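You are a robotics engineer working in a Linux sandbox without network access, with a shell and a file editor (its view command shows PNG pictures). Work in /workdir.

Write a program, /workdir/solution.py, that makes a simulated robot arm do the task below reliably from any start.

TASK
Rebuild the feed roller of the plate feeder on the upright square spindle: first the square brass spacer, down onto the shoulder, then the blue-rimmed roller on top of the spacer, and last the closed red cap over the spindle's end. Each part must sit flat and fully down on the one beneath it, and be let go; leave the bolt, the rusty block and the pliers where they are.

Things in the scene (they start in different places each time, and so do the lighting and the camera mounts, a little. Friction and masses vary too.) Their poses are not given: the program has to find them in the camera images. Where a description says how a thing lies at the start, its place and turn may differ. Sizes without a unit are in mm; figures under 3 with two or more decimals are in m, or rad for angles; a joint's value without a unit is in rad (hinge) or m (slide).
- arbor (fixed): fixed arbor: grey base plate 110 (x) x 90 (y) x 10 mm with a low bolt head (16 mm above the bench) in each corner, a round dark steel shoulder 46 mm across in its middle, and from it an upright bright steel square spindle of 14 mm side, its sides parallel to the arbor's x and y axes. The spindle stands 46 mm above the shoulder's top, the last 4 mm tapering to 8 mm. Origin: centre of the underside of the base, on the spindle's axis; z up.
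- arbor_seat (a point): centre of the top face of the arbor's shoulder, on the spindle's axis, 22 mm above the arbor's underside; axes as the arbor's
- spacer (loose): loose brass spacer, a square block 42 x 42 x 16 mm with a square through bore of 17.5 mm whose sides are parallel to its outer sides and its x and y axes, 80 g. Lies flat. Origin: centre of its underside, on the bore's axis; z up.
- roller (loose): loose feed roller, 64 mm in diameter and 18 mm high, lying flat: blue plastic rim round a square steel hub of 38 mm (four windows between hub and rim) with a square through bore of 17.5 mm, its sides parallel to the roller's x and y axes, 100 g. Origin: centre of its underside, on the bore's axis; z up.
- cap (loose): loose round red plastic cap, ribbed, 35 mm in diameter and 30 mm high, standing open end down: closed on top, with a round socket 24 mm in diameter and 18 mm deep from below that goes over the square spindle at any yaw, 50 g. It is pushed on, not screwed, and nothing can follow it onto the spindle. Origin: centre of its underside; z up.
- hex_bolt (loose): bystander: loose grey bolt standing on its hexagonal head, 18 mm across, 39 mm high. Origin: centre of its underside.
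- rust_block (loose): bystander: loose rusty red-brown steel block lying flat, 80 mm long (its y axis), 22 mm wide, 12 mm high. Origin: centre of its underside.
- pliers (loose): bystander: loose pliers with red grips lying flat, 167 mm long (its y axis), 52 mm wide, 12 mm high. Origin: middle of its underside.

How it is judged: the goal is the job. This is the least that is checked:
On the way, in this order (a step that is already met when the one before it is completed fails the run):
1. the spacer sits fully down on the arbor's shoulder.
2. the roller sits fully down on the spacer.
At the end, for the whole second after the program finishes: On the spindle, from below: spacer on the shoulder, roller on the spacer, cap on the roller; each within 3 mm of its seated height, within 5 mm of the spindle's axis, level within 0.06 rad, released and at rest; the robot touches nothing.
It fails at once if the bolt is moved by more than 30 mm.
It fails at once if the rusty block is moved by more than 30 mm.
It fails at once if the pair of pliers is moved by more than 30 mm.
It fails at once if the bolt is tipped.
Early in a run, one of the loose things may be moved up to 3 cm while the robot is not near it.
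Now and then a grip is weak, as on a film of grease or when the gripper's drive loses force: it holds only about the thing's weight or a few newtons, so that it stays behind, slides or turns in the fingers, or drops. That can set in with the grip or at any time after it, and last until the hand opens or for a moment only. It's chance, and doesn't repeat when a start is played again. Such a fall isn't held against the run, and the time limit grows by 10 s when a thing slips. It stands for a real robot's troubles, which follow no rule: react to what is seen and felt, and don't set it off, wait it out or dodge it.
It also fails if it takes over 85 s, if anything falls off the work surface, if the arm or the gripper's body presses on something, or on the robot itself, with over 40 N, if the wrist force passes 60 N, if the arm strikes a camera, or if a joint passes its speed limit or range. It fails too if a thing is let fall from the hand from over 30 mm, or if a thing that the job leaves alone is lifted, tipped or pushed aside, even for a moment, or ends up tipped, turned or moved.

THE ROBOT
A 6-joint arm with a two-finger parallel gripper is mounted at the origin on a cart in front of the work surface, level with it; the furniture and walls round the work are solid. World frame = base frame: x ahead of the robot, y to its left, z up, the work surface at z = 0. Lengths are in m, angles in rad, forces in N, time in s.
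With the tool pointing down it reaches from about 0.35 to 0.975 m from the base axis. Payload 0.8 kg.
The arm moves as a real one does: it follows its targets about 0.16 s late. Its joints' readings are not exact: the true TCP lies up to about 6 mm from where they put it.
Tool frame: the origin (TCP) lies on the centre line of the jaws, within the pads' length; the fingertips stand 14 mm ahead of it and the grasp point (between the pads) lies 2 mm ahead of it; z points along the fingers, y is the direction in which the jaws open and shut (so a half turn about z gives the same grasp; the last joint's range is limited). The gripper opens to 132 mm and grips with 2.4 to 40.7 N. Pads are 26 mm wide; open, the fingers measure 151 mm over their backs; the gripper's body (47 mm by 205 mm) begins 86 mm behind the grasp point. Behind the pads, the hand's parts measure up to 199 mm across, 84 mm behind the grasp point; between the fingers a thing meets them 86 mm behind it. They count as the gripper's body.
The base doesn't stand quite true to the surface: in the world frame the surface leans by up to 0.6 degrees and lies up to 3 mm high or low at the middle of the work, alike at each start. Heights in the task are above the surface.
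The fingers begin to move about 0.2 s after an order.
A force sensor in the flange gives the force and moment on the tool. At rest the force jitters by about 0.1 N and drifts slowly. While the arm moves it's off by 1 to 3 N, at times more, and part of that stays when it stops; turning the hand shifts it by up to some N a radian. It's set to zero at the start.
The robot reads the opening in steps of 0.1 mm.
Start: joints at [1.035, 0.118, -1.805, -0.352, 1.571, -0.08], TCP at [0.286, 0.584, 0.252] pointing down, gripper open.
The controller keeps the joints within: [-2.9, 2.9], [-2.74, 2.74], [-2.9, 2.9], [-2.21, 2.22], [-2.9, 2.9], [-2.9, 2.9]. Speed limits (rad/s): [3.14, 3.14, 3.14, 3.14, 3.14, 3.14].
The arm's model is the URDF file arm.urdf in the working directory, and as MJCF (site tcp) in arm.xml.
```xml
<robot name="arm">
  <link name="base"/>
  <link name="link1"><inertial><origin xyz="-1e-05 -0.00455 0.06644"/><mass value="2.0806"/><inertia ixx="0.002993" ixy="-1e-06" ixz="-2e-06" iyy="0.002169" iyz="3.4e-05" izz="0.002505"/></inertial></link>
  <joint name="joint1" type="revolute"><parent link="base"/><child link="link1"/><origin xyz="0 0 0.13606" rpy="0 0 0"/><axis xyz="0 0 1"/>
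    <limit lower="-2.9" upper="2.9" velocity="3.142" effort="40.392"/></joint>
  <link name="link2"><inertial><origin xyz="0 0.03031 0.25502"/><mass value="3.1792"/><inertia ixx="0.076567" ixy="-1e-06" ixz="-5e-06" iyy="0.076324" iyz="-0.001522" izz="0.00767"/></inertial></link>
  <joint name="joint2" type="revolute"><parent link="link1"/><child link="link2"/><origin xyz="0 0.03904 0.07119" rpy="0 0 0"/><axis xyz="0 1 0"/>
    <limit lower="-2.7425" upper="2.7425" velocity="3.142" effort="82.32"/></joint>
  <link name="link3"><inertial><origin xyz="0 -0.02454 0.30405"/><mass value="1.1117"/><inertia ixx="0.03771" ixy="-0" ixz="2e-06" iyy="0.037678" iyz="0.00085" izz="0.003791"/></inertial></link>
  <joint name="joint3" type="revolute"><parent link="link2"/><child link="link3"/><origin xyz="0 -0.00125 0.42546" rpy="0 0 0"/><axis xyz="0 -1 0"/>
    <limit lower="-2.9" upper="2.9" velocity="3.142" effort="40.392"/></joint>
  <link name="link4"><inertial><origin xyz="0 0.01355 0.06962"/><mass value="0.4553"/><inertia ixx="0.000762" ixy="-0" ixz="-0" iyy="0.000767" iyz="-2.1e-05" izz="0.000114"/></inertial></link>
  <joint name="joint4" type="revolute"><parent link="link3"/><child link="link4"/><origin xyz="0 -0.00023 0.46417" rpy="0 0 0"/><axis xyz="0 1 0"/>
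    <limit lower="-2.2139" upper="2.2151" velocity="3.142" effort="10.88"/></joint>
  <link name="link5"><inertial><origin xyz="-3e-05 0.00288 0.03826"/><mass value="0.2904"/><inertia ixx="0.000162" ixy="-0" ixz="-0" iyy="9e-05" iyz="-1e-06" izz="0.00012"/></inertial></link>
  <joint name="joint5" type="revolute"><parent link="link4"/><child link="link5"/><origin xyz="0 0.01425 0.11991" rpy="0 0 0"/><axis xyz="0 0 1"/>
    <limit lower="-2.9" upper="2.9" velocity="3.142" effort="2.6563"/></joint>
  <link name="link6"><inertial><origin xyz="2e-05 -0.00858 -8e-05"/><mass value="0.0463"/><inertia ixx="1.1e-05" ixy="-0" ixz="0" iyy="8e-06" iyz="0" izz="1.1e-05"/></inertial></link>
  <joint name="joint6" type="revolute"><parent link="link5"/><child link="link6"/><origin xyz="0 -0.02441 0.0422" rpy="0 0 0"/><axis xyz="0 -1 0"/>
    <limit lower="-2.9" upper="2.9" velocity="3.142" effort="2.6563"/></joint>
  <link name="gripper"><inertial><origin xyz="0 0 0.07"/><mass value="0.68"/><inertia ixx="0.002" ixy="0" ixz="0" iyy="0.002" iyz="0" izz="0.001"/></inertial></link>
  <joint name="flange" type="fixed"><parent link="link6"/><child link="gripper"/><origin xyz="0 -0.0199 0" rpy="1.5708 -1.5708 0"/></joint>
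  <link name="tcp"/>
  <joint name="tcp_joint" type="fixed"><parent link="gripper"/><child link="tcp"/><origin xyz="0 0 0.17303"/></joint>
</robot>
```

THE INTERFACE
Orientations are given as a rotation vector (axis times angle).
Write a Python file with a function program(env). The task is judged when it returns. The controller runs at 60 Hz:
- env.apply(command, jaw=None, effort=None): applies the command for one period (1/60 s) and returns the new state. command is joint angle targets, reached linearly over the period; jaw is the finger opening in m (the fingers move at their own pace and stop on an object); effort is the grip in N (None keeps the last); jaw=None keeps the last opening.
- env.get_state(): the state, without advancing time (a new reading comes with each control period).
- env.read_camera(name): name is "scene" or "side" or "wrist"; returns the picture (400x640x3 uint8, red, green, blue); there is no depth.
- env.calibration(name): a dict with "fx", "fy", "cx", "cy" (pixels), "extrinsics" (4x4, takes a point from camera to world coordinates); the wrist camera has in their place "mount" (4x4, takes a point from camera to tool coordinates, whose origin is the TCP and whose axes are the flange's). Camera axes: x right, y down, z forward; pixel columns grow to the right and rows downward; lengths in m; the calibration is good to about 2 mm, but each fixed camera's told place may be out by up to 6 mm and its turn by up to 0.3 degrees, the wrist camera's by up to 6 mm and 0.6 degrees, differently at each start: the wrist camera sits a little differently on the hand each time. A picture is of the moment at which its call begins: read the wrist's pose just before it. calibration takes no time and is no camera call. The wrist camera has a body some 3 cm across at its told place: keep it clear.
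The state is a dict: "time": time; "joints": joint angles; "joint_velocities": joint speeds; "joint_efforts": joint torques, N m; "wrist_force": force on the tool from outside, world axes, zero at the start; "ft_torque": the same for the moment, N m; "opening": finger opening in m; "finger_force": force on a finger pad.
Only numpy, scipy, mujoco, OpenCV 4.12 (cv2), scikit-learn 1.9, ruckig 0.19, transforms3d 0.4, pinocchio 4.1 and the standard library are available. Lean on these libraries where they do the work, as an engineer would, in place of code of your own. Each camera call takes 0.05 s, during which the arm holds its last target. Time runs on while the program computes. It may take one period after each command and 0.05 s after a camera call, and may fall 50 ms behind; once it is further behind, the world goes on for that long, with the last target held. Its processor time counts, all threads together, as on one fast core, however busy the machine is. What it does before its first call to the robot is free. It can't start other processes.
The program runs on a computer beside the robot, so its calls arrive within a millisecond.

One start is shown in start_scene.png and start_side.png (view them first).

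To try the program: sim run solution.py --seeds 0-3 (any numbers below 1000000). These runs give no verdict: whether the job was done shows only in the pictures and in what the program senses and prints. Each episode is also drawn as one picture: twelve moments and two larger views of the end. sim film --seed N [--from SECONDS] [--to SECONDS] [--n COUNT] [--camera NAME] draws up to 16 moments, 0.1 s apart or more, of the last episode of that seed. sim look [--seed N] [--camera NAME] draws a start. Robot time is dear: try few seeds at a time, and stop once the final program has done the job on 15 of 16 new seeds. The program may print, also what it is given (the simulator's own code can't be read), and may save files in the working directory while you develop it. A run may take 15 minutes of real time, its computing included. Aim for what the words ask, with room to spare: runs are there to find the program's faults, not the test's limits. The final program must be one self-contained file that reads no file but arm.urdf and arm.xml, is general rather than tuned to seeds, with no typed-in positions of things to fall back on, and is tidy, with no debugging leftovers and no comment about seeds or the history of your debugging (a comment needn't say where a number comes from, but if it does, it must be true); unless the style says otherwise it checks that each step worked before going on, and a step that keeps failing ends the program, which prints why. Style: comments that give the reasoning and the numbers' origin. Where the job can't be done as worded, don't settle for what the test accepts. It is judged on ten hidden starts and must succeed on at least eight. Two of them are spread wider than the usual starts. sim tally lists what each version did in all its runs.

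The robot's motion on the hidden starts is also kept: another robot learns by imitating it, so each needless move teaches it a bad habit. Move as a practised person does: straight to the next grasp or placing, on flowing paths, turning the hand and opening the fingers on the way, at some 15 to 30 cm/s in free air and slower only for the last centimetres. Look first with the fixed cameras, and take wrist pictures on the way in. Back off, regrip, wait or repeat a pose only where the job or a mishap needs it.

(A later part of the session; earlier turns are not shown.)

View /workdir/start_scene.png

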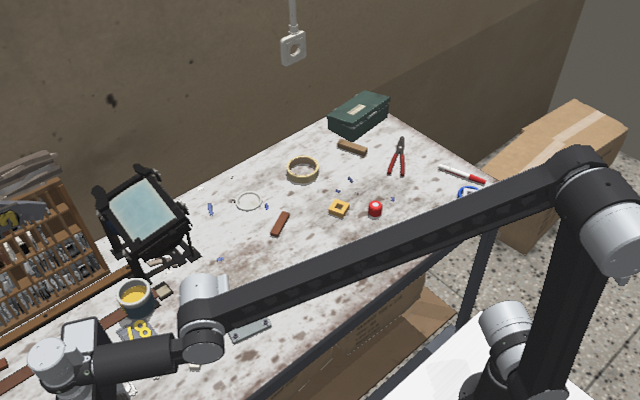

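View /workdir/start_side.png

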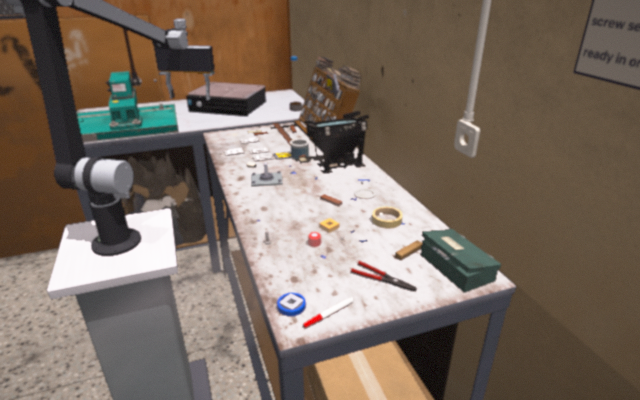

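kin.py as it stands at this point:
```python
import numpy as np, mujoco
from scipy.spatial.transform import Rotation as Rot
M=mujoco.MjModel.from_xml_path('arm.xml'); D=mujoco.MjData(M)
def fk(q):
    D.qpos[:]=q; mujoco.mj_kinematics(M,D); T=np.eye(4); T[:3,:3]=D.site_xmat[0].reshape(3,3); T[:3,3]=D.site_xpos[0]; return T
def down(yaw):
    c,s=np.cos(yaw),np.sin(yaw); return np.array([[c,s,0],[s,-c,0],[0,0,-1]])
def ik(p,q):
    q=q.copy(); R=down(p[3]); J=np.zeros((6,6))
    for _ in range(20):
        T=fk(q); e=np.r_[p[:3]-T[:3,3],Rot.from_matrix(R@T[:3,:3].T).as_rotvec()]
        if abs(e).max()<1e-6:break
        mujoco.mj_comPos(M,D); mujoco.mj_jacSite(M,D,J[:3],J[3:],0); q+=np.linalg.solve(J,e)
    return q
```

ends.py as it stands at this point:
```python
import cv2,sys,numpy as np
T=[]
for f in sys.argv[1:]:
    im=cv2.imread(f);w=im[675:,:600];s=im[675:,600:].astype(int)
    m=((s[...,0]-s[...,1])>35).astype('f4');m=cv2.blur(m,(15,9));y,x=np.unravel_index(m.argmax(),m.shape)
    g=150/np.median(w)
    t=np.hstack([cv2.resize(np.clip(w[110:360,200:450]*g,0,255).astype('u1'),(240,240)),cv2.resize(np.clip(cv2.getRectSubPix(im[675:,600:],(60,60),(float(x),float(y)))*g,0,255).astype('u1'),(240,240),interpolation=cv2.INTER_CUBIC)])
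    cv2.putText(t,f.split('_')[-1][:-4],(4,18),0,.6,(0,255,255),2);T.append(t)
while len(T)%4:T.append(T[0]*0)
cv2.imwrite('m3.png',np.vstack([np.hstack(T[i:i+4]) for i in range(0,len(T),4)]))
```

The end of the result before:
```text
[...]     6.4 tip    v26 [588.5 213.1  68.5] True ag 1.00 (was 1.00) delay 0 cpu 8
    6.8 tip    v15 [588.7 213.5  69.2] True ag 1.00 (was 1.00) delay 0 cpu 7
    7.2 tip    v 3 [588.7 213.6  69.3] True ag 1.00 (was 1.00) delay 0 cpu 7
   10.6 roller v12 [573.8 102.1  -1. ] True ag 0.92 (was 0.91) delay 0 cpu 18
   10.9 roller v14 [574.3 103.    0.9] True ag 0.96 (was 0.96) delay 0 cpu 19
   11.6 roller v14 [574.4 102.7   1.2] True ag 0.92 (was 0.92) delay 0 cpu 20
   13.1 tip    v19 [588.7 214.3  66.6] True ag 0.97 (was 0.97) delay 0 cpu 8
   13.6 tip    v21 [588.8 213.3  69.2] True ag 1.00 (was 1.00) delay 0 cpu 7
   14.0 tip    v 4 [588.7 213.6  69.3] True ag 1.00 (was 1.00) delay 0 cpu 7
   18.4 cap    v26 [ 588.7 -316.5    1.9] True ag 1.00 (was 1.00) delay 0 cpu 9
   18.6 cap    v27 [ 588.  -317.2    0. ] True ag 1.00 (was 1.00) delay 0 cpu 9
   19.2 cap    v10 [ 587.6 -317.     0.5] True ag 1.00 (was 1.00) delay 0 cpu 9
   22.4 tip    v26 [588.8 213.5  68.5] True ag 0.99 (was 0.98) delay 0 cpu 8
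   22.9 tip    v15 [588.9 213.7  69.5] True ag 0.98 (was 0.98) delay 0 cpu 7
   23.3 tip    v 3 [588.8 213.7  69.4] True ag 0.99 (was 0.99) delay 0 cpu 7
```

```bash
cd /workdir && export OMP_NUM_THREADS=1; awk 'length>120{print FILENAME": "FNR": "length}' solution.py; sim run dbg.py --seeds 100,15; python show.py 9183 s
```

View /workdir/m2.png

```text
seed 100: ran (31.17 s)
  peaks (forces smoothed over 0.04 s; joint_speed as a share of its limit): {'wrist_N': 3.52, 'joint_speed': 0.26}
  printed:
    [10.18] spacer vs seat [2.4 0.5 1.4] tilt 0.027
    [16.70] roller vs seat [2.3 0.7 1.5] tilt 0.006
    [20.72] Mishap: the cap slipped out of the fingers.
    [22.33] cap vs seat [-149.1 -431.   -55.4] tilt 0.006
    [29.25] cap vs seat [1.9 1.1 1.6] tilt 0.009
    [29.87] Done: spacer, roller and cap are seated.
    rec 9183 reach@4.5 grip@4.8 bring@7.5 slide@9.7=True let_g@10.0 is_se@10.2=True reach@12.4 grip@12.7 bring@14.6 slide@16.2=True let_g@16.5 is_se@16.7=True reach@19.9 grip@20.2 find_@22.3 is_se@22.3=False grip@24.7 bring@27.8 slide@28.8=True let_g@29.1 is_se@29.2=True
    entry 0.4mm/0.62s 0.6mm/0.48s 0.3mm/0.63s
seed 15: ran (29.32 s)
  peaks (forces smoothed over 0.04 s; joint_speed as a share of its limit): {'wrist_N': 3.27, 'joint_speed': 0.19}
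  printed:
    [10.12] spacer vs seat [2.2 0.7 1.4] tilt 0.005
    [18.45] roller vs seat [1.9 0.9 1.6] tilt 0.014
    [27.38] cap vs seat [1.9 0.6 0.9] tilt 0.016
    [28.02] Done: spacer, roller and cap are seated.
    rec 4200 reach@4.7 grip@5.1 bring@7.5 slide@9.7=True let_g@10.0 is_se@10.1=True reach@13.2 grip@13.6 bring@16.4 slide@18.0=True let_g@18.3 is_se@18.4=True reach@22.3 grip@22.7 bring@26.0 slide@26.9=True let_g@27.2 is_se@27.4=True
    entry 0.9mm/0.70s 0.5mm/0.45s 0.6mm/0.45s
seed 15 drawn, picture: /workdir/pics/film_40_15.png
seed 100 drawn, picture: /workdir/pics/film_40_100.png
2 run
gaps [(22.33, 0.167)]
```

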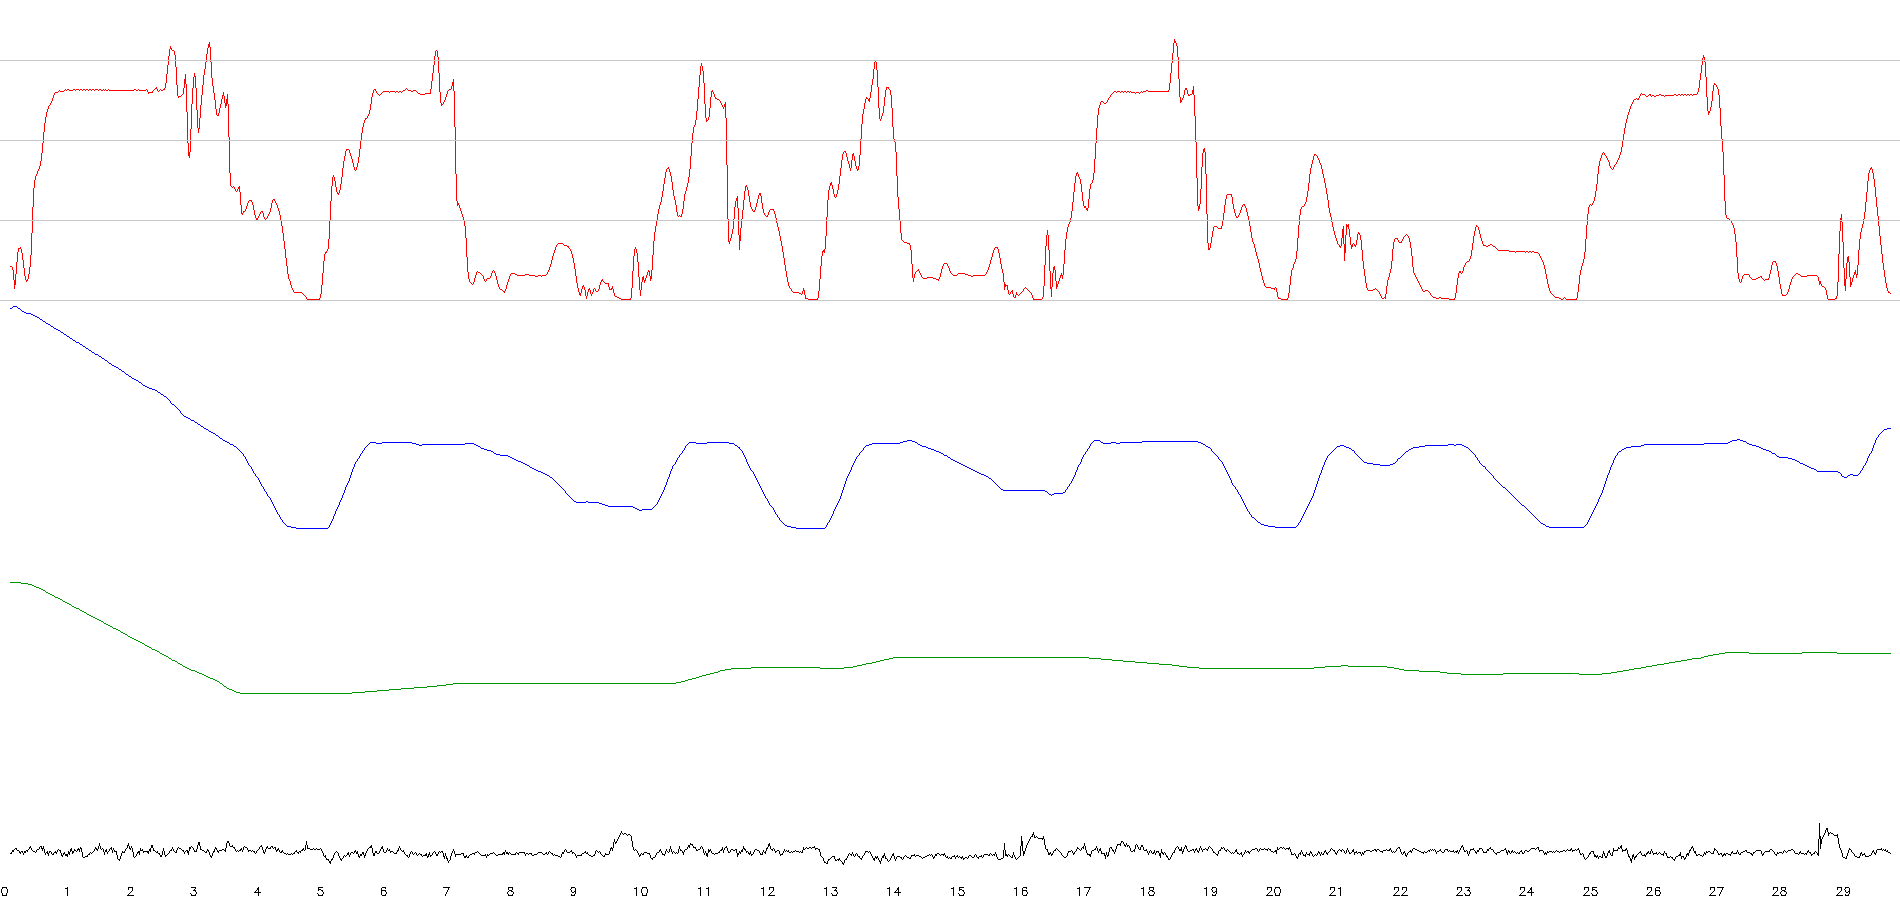

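```bash
cd /workdir && md5sum solution.py; sim run solution.py --seeds 200-203
```

```text
14f39a89bf433f3c176bbb56b8afd00d  solution.py
seed 200: ran (32.75 s)
  peaks (forces smoothed over 0.04 s; joint_speed as a share of its limit): {'wrist_N': 4.08, 'joint_speed': 0.3}
  printed:
    Mishap: the cap slipped out of the fingers.
    Done: spacer, roller and cap are seated.
seed 201: ran (29.37 s)
  peaks (forces smoothed over 0.04 s; joint_speed as a share of its limit): {'wrist_N': 4.35, 'joint_speed': 0.45}
  printed:
    Done: spacer, roller and cap are seated.
seed 202: ran (27.73 s)
  peaks (forces smoothed over 0.04 s; joint_speed as a share of its limit): {'wrist_N': 7.37, 'joint_speed': 0.27}
  printed:
    Done: spacer, roller and cap are seated.
seed 203: ran (24.93 s)
  peaks (forces smoothed over 0.04 s; joint_speed as a share of its limit): {'wrist_N': 16.6, 'joint_speed': 0.33}
  printed:
    Done: spacer, roller and cap are seated.
seed 200 drawn, picture: /workdir/pics/film_44_200.png
seed 201 drawn, picture: /workdir/pics/film_44_201.png
seed 202 drawn, picture: /workdir/pics/film_44_202.png
seed 203 drawn, picture: /workdir/pics/film_44_203.png
4 run
```

```bash
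cd /workdir && export OMP_NUM_THREADS=1; cat > t22.py <<'E'
import pickle,sys,numpy as np
from kin import fk
for tag in ('9183','8227','4200'):
    r=pickle.load(open('data/r%s.pkl'%tag,'rb'));g=[e for e in r['ev'] if e[0]=='grip'][2];print(tag,g)
    print(' | '.join('%.2f z%.0f o%.1f f%.1f'%(s['time'],fk(s['joints'])[2,3]*1e3,s['opening']*1e3,s['finger_force']) for q,j,s in r['log'][::2] if g[2]-.12<s['time']<g[2]+.9))
E
python t22.py; sim film --seed 200 --from 19 --to 26 --n 16 --camera wrist
```

```text
9183 ('grip', 19.85, 20.1833, None)
20.08 z24 o50.6 f0.0 | 20.12 z23 o46.0 f0.0 | 20.15 z23 o40.3 f0.0 | 20.18 z23 o35.0 f30.5 | 20.22 z23 o34.7 f30.0 | 20.25 z23 o34.7 f30.0 | 20.28 z23 o34.7 f30.0 | 20.32 z23 o34.7 f30.0 | 20.35 z23 o34.7 f30.0 | 20.38 z23 o35.1 f12.6 | 20.42 z22 o35.5 f4.5 | 20.45 z23 o35.4 f3.0 | 20.48 z23 o34.8 f3.0 | 20.52 z26 o34.8 f2.9 | 20.55 z29 o34.8 f2.9 | 20.58 z33 o34.7 f2.9 | 20.62 z37 o34.4 f3.0 | 20.65 z40 o33.3 f1.0 | 20.68 z44 o30.2 f0.0 | 20.72 z50 o28.6 f0.0 | 20.75 z55 o27.8 f0.0 | 20.78 z61 o27.4 f0.0 | 20.82 z67 o27.2 f0.0 | 20.85 z73 o27.1 f0.0 | 20.88 z79 o27.1 f0.0 | 20.92 z84 o27.1 f0.0 | 20.95 z88 o29.3 f0.0 | 20.98 z92 o34.0 f0.0 | 21.02 z96 o39.8 f0.0 | 21.05 z99 o45.8 f0.0
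8227 ('grip', 19.95, 20.2833, None)
20.18 z23 o50.6 f0.0 | 20.22 z22 o46.0 f0.0 | 20.25 z22 o40.3 f0.0 | 20.28 z22 o34.8 f30.6 | 20.32 z22 o34.7 f30.0 | 20.35 z22 o34.7 f30.0 | 20.38 z22 o34.7 f30.0 | 20.42 z22 o34.7 f30.0 | 20.45 z22 o34.7 f30.0 | 20.48 z22 o34.3 f12.6 | 20.52 z22 o34.7 f3.9 | 20.55 z22 o34.8 f2.4 | 20.58 z22 o34.8 f2.1 | 20.62 z24 o34.8 f2.0 | 20.65 z27 o34.8 f2.0 | 20.68 z32 o34.8 f2.0 | 20.72 z36 o34.4 f1.9 | 20.75 z41 o32.9 f0.1 | 20.78 z45 o29.9 f0.0 | 20.82 z49 o28.5 f0.0 | 20.85 z55 o27.8 f0.0 | 20.88 z61 o27.4 f0.0 | 20.92 z67 o27.2 f0.0 | 20.95 z73 o27.1 f0.0 | 20.98 z79 o27.1 f0.0 | 21.02 z84 o27.1 f0.0 | 21.05 z88 o29.3 f0.0 | 21.08 z92 o34.0 f0.0 | 21.12 z96 o39.8 f0.0 | 21.15 z99 o45.8 f0.0
4200 ('grip', 22.3333, 22.6667, None)
22.55 z22 o52.2 f0.0 | 22.58 z22 o48.5 f0.0 | 22.62 z21 o43.3 f0.0 | 22.65 z21 o37.2 f0.0 | 22.68 z21 o34.5 f30.0 | 22.72 z21 o34.5 f30.0 | 22.75 z21 o34.5 f30.0 | 22.78 z21 o34.5 f30.0 | 22.82 z21 o34.5 f30.0 | 22.85 z21 o34.5 f30.0 | 22.88 z21 o34.5 f30.0 | 22.92 z21 o34.5 f30.0 | 22.95 z21 o34.5 f30.0 | 22.98 z22 o34.5 f30.0 | 23.02 z23 o34.5 f30.0 | 23.05 z26 o34.5 f30.0 | 23.08 z30 o34.5 f30.0 | 23.12 z36 o34.5 f30.0 | 23.15 z42 o34.5 f30.0 | 23.18 z47 o34.5 f30.0 | 23.22 z52 o34.5 f30.0 | 23.25 z57 o34.5 f30.0 | 23.28 z62 o34.5 f30.0 | 23.32 z68 o34.5 f30.0 | 23.35 z74 o34.5 f30.0 | 23.38 z80 o34.5 f30.0 | 23.42 z86 o34.5 f30.0 | 23.45 z90 o34.5 f30.0 | 23.48 z95 o34.5 f30.0 | 23.52 z100 o34.5 f30.0 | 23.55 z105 o34.5 f30.0
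picture: /workdir/pics/part_2_200.png
```

```bash
cd /workdir && sim run solution.py --seeds 204-209
```

```text
seed 204: ran (26.67 s)
  peaks (forces smoothed over 0.04 s; joint_speed as a share of its limit): {'wrist_N': 7.28, 'joint_speed': 0.22}
  printed:
    Done: spacer, roller and cap are seated.
seed 205: ran (25.53 s)
  peaks (forces smoothed over 0.04 s; joint_speed as a share of its limit): {'wrist_N': 5.66, 'joint_speed': 0.5}
  printed:
    Done: spacer, roller and cap are seated.
seed 206: ran (28.1 s)
  peaks (forces smoothed over 0.04 s; joint_speed as a share of its limit): {'wrist_N': 4.03, 'joint_speed': 0.24}
  printed:
    Done: spacer, roller and cap are seated.
seed 207: ran (25.4 s)
  peaks (forces smoothed over 0.04 s; joint_speed as a share of its limit): {'wrist_N': 3.21, 'joint_speed': 0.3}
  printed:
    Done: spacer, roller and cap are seated.
seed 208: ran (27.28 s)
  peaks (forces smoothed over 0.04 s; joint_speed as a share of its limit): {'wrist_N': 3.2, 'joint_speed': 0.26}
  printed:
    Done: spacer, roller and cap are seated.
seed 209: ran (26.43 s)
  peaks (forces smoothed over 0.04 s; joint_speed as a share of its limit): {'wrist_N': 6.59, 'joint_speed': 0.28}
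  printed:
    Done: spacer, roller and cap are seated.
seed 204 drawn, picture: /workdir/pics/film_50_204.png
seed 205 drawn, picture: /workdir/pics/film_50_205.png
seed 206 drawn, picture: /workdir/pics/film_50_206.png
seed 207 drawn, picture: /workdir/pics/film_50_207.png
seed 208 drawn, picture: /workdir/pics/film_50_208.png
seed 209 drawn, picture: /workdir/pics/film_50_209.png
6 run
```

```bash
cd /workdir && sim run solution.py --seeds 210-215; python ends.py $(ls pics/film_*_2[01][0-9].png | sort -t_ -k3); sim tally | tail -8; md5sum solution.py
```

View /workdir/m3.png

```text
seed 210: ran (31.68 s)
  peaks (forces smoothed over 0.04 s; joint_speed as a share of its limit): {'wrist_N': 9.09, 'joint_speed': 0.2}
  printed:
    Mishap: the cap slipped out of the fingers.
    Done: spacer, roller and cap are seated.
seed 211: ran (34.09 s, 0.44 s of it while the program computed)
  peaks (forces smoothed over 0.04 s; joint_speed as a share of its limit): {'wrist_N': 4.22, 'joint_speed': 0.19}
  printed:
    Mishap: the spacer slipped out of the fingers.
    Mishap: the spacer slipped out of the fingers.
    Done: spacer, roller and cap are seated.
seed 212: ran (27.22 s)
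  peaks (forces smoothed over 0.04 s; joint_speed as a share of its limit): {'wrist_N': 8.22, 'joint_speed': 0.21}
  printed:
    Done: spacer, roller and cap are seated.
seed 213: ran (27.55 s)
  peaks (forces smoothed over 0.04 s; joint_speed as a share of its limit): {'wrist_N': 6.97, 'joint_speed': 0.31}
  printed:
    Done: spacer, roller and cap are seated.
seed 214: ran (24.25 s)
  peaks (forces smoothed over 0.04 s; joint_speed as a share of its limit): {'wrist_N': 3.94, 'joint_speed': 0.47}
  printed:
    Done: spacer, roller and cap are seated.
seed 215: ran (26.4 s)
  peaks (forces smoothed over 0.04 s; joint_speed as a share of its limit): {'wrist_N': 7.74, 'joint_speed': 0.35}
  printed:
    Done: spacer, roller and cap are seated.
seed 210 drawn, picture: /workdir/pics/film_56_210.png
seed 211 drawn, picture: /workdir/pics/film_56_211.png
seed 212 drawn, picture: /workdir/pics/film_56_212.png
seed 213 drawn, picture: /workdir/pics/film_56_213.png
seed 214 drawn, picture: /workdir/pics/film_56_214.png
seed 215 drawn, picture: /workdir/pics/film_56_215.png
6 run
version 10, dbg.py: 7 runs, on seeds 20-23,31,42,65; peak wrist force 34 N, highest fall 0 mm, largest shift of a thing to be left alone 0 mm
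version 11, dbg.py: 4 runs, on seeds 20,22,54,65; peak wrist force 9 N, highest fall 0 mm, largest shift of a thing to be left alone 0 mm
version 12, dbg.py: 2 runs, on seeds 13-14; peak wrist force 20 N, highest fall 683 mm, largest shift of a thing to be left alone 0 mm
version 13, dbg.py: 2 runs, on seeds 14-15; peak wrist force 12 N, highest fall 20 mm, largest shift of a thing to be left alone 0 mm
version 14, solution.py: 4 runs, on seeds 100-103; peak wrist force 12 N, highest fall 0 mm, largest shift of a thing to be left alone 0 mm
version 15, dbg.py: 1 runs, on seeds 100; peak wrist force 12 N, highest fall 0 mm, largest shift of a thing to be left alone 0 mm
version 16, dbg.py: 2 runs, on seeds 15,100; peak wrist force 4 N, highest fall 0 mm, largest shift of a thing to be left alone 0 mm
version 17, solution.py as it stands: 16 runs, on seeds 200-215; peak wrist force 17 N, highest fall 0 mm, largest shift of a thing to be left alone 0 mm
14f39a89bf433f3c176bbb56b8afd00d  solution.py
```

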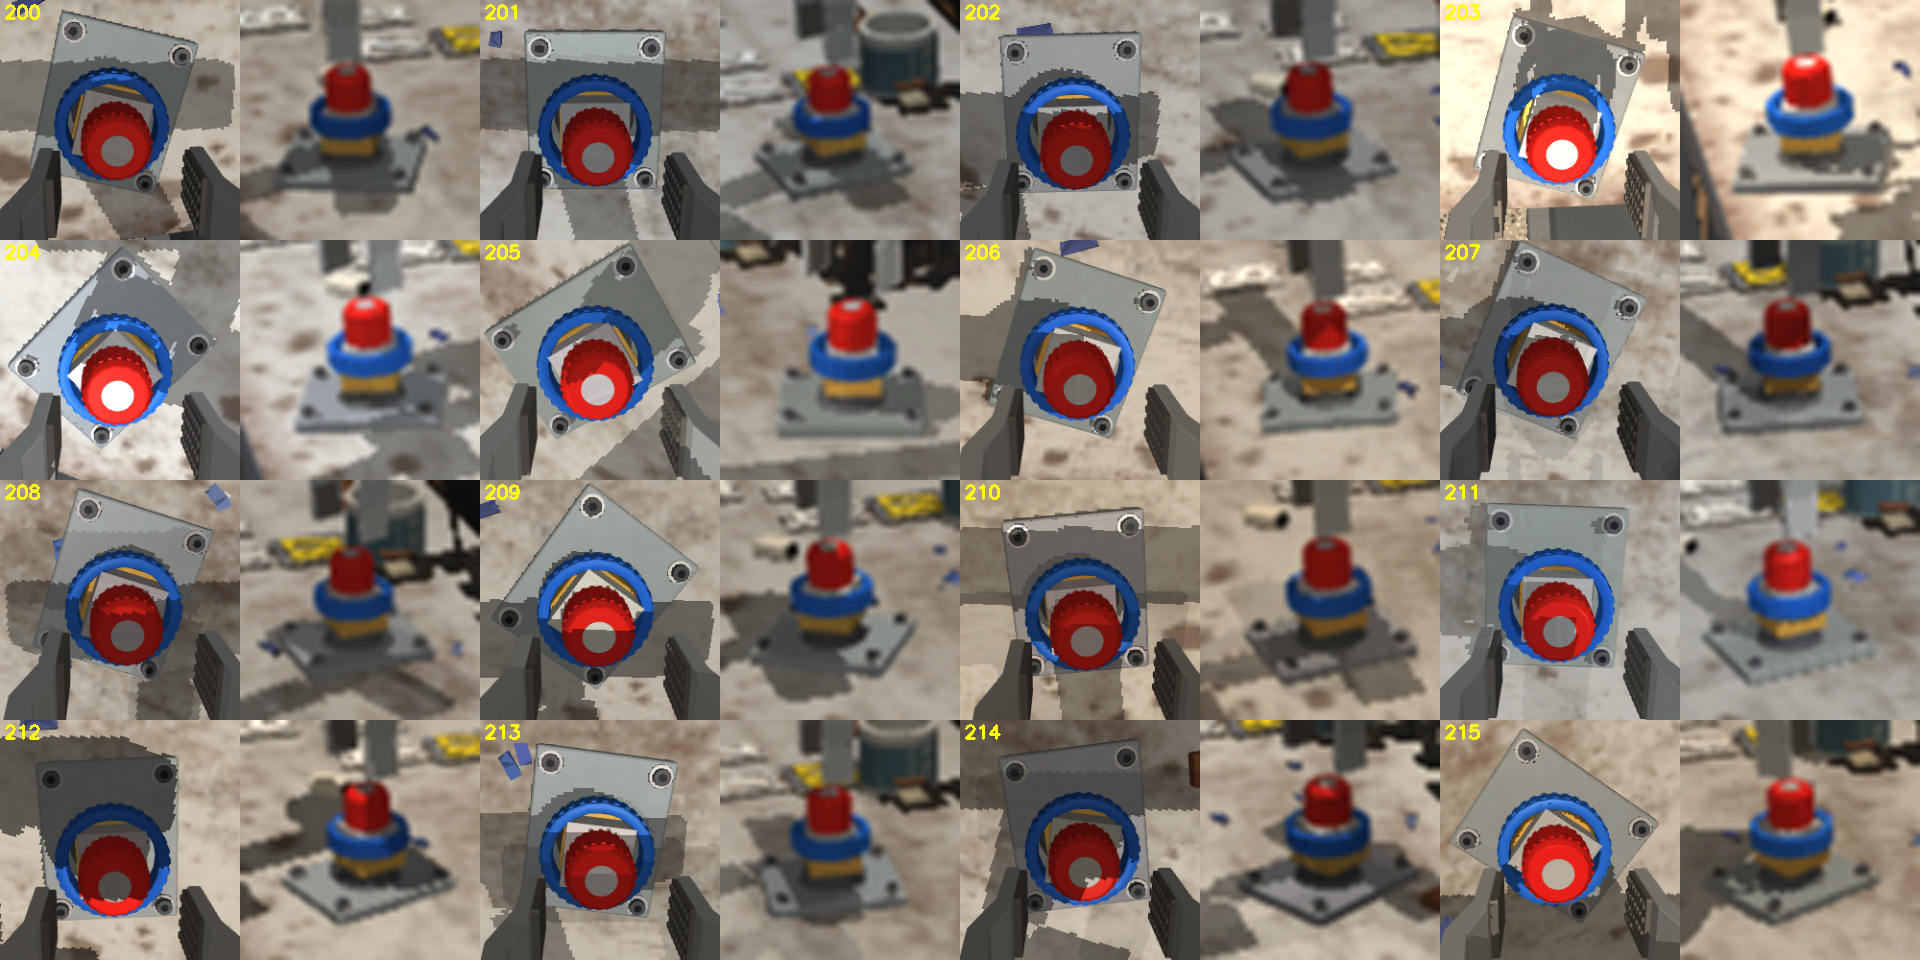

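```bash
cd /workdir && f=$(sim film --seed 211 --from 4 --to 19 --n 16 --camera wrist | grep -o '/workdir.*png'); cp $f m4.png; head -12 solution.py; wc -l solution.py; grep -c 'dbg\|pickle' solution.py
```

View /workdir/m4.png

```text
"""Stack the spacer, the roller and the cap on the arbor's square spindle.

The fixed cameras place everything to about a centimetre. A bore clears the spindle by only
(17.5 - 14) / 2 = 1.75 mm, so the rest is done with the wrist camera while the hand travels:
outlines of the known shapes are fitted to the edges in its pictures. The fingers, which it sees,
fix its own place on the hand. The held part and the arbor are then measured in the same pictures,
so that what is left of the mount's error, and the joints' error, cancel.

Lengths are in m, angles in rad. The things' sizes are the task's unless marked as measured;
margins and thresholds are chosen.
"""
from dataclasses import dataclass
1305 solution.py
0
```

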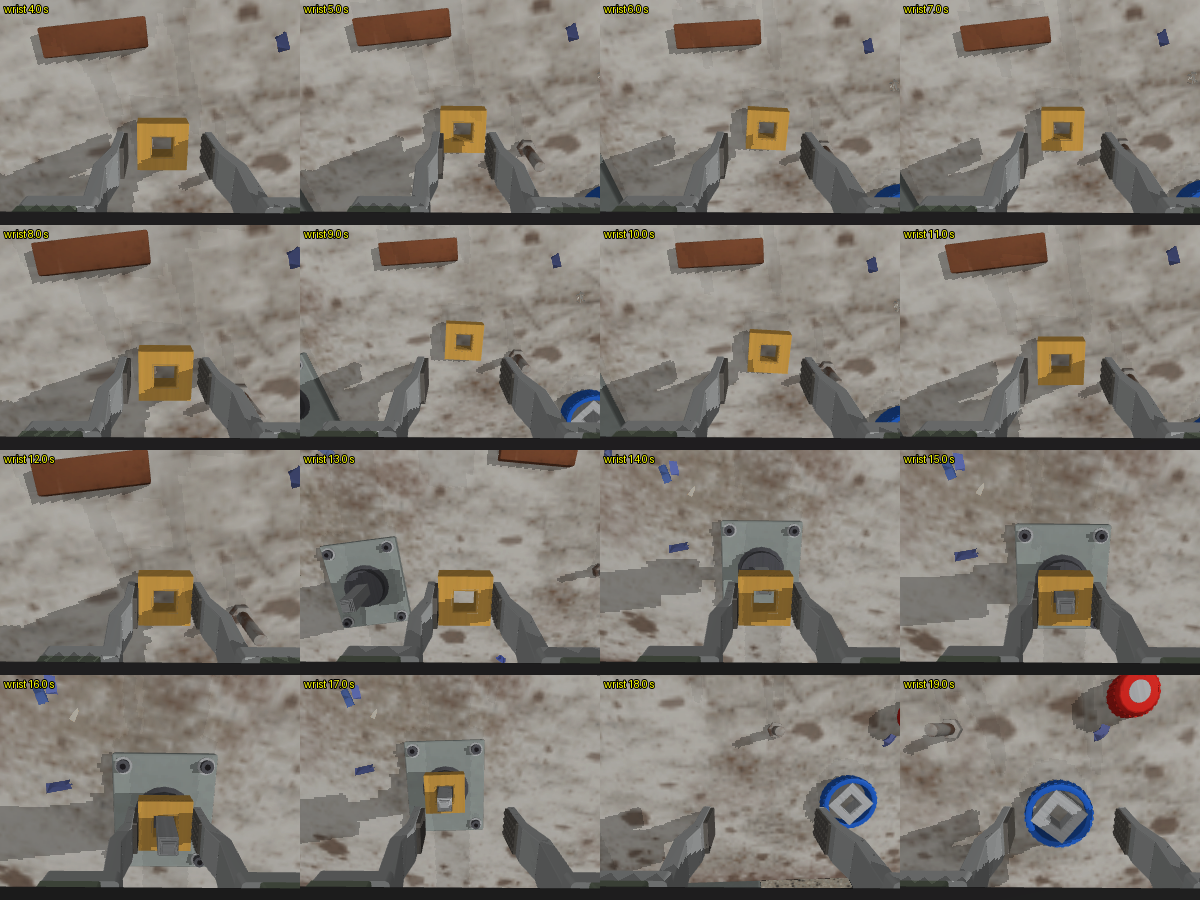

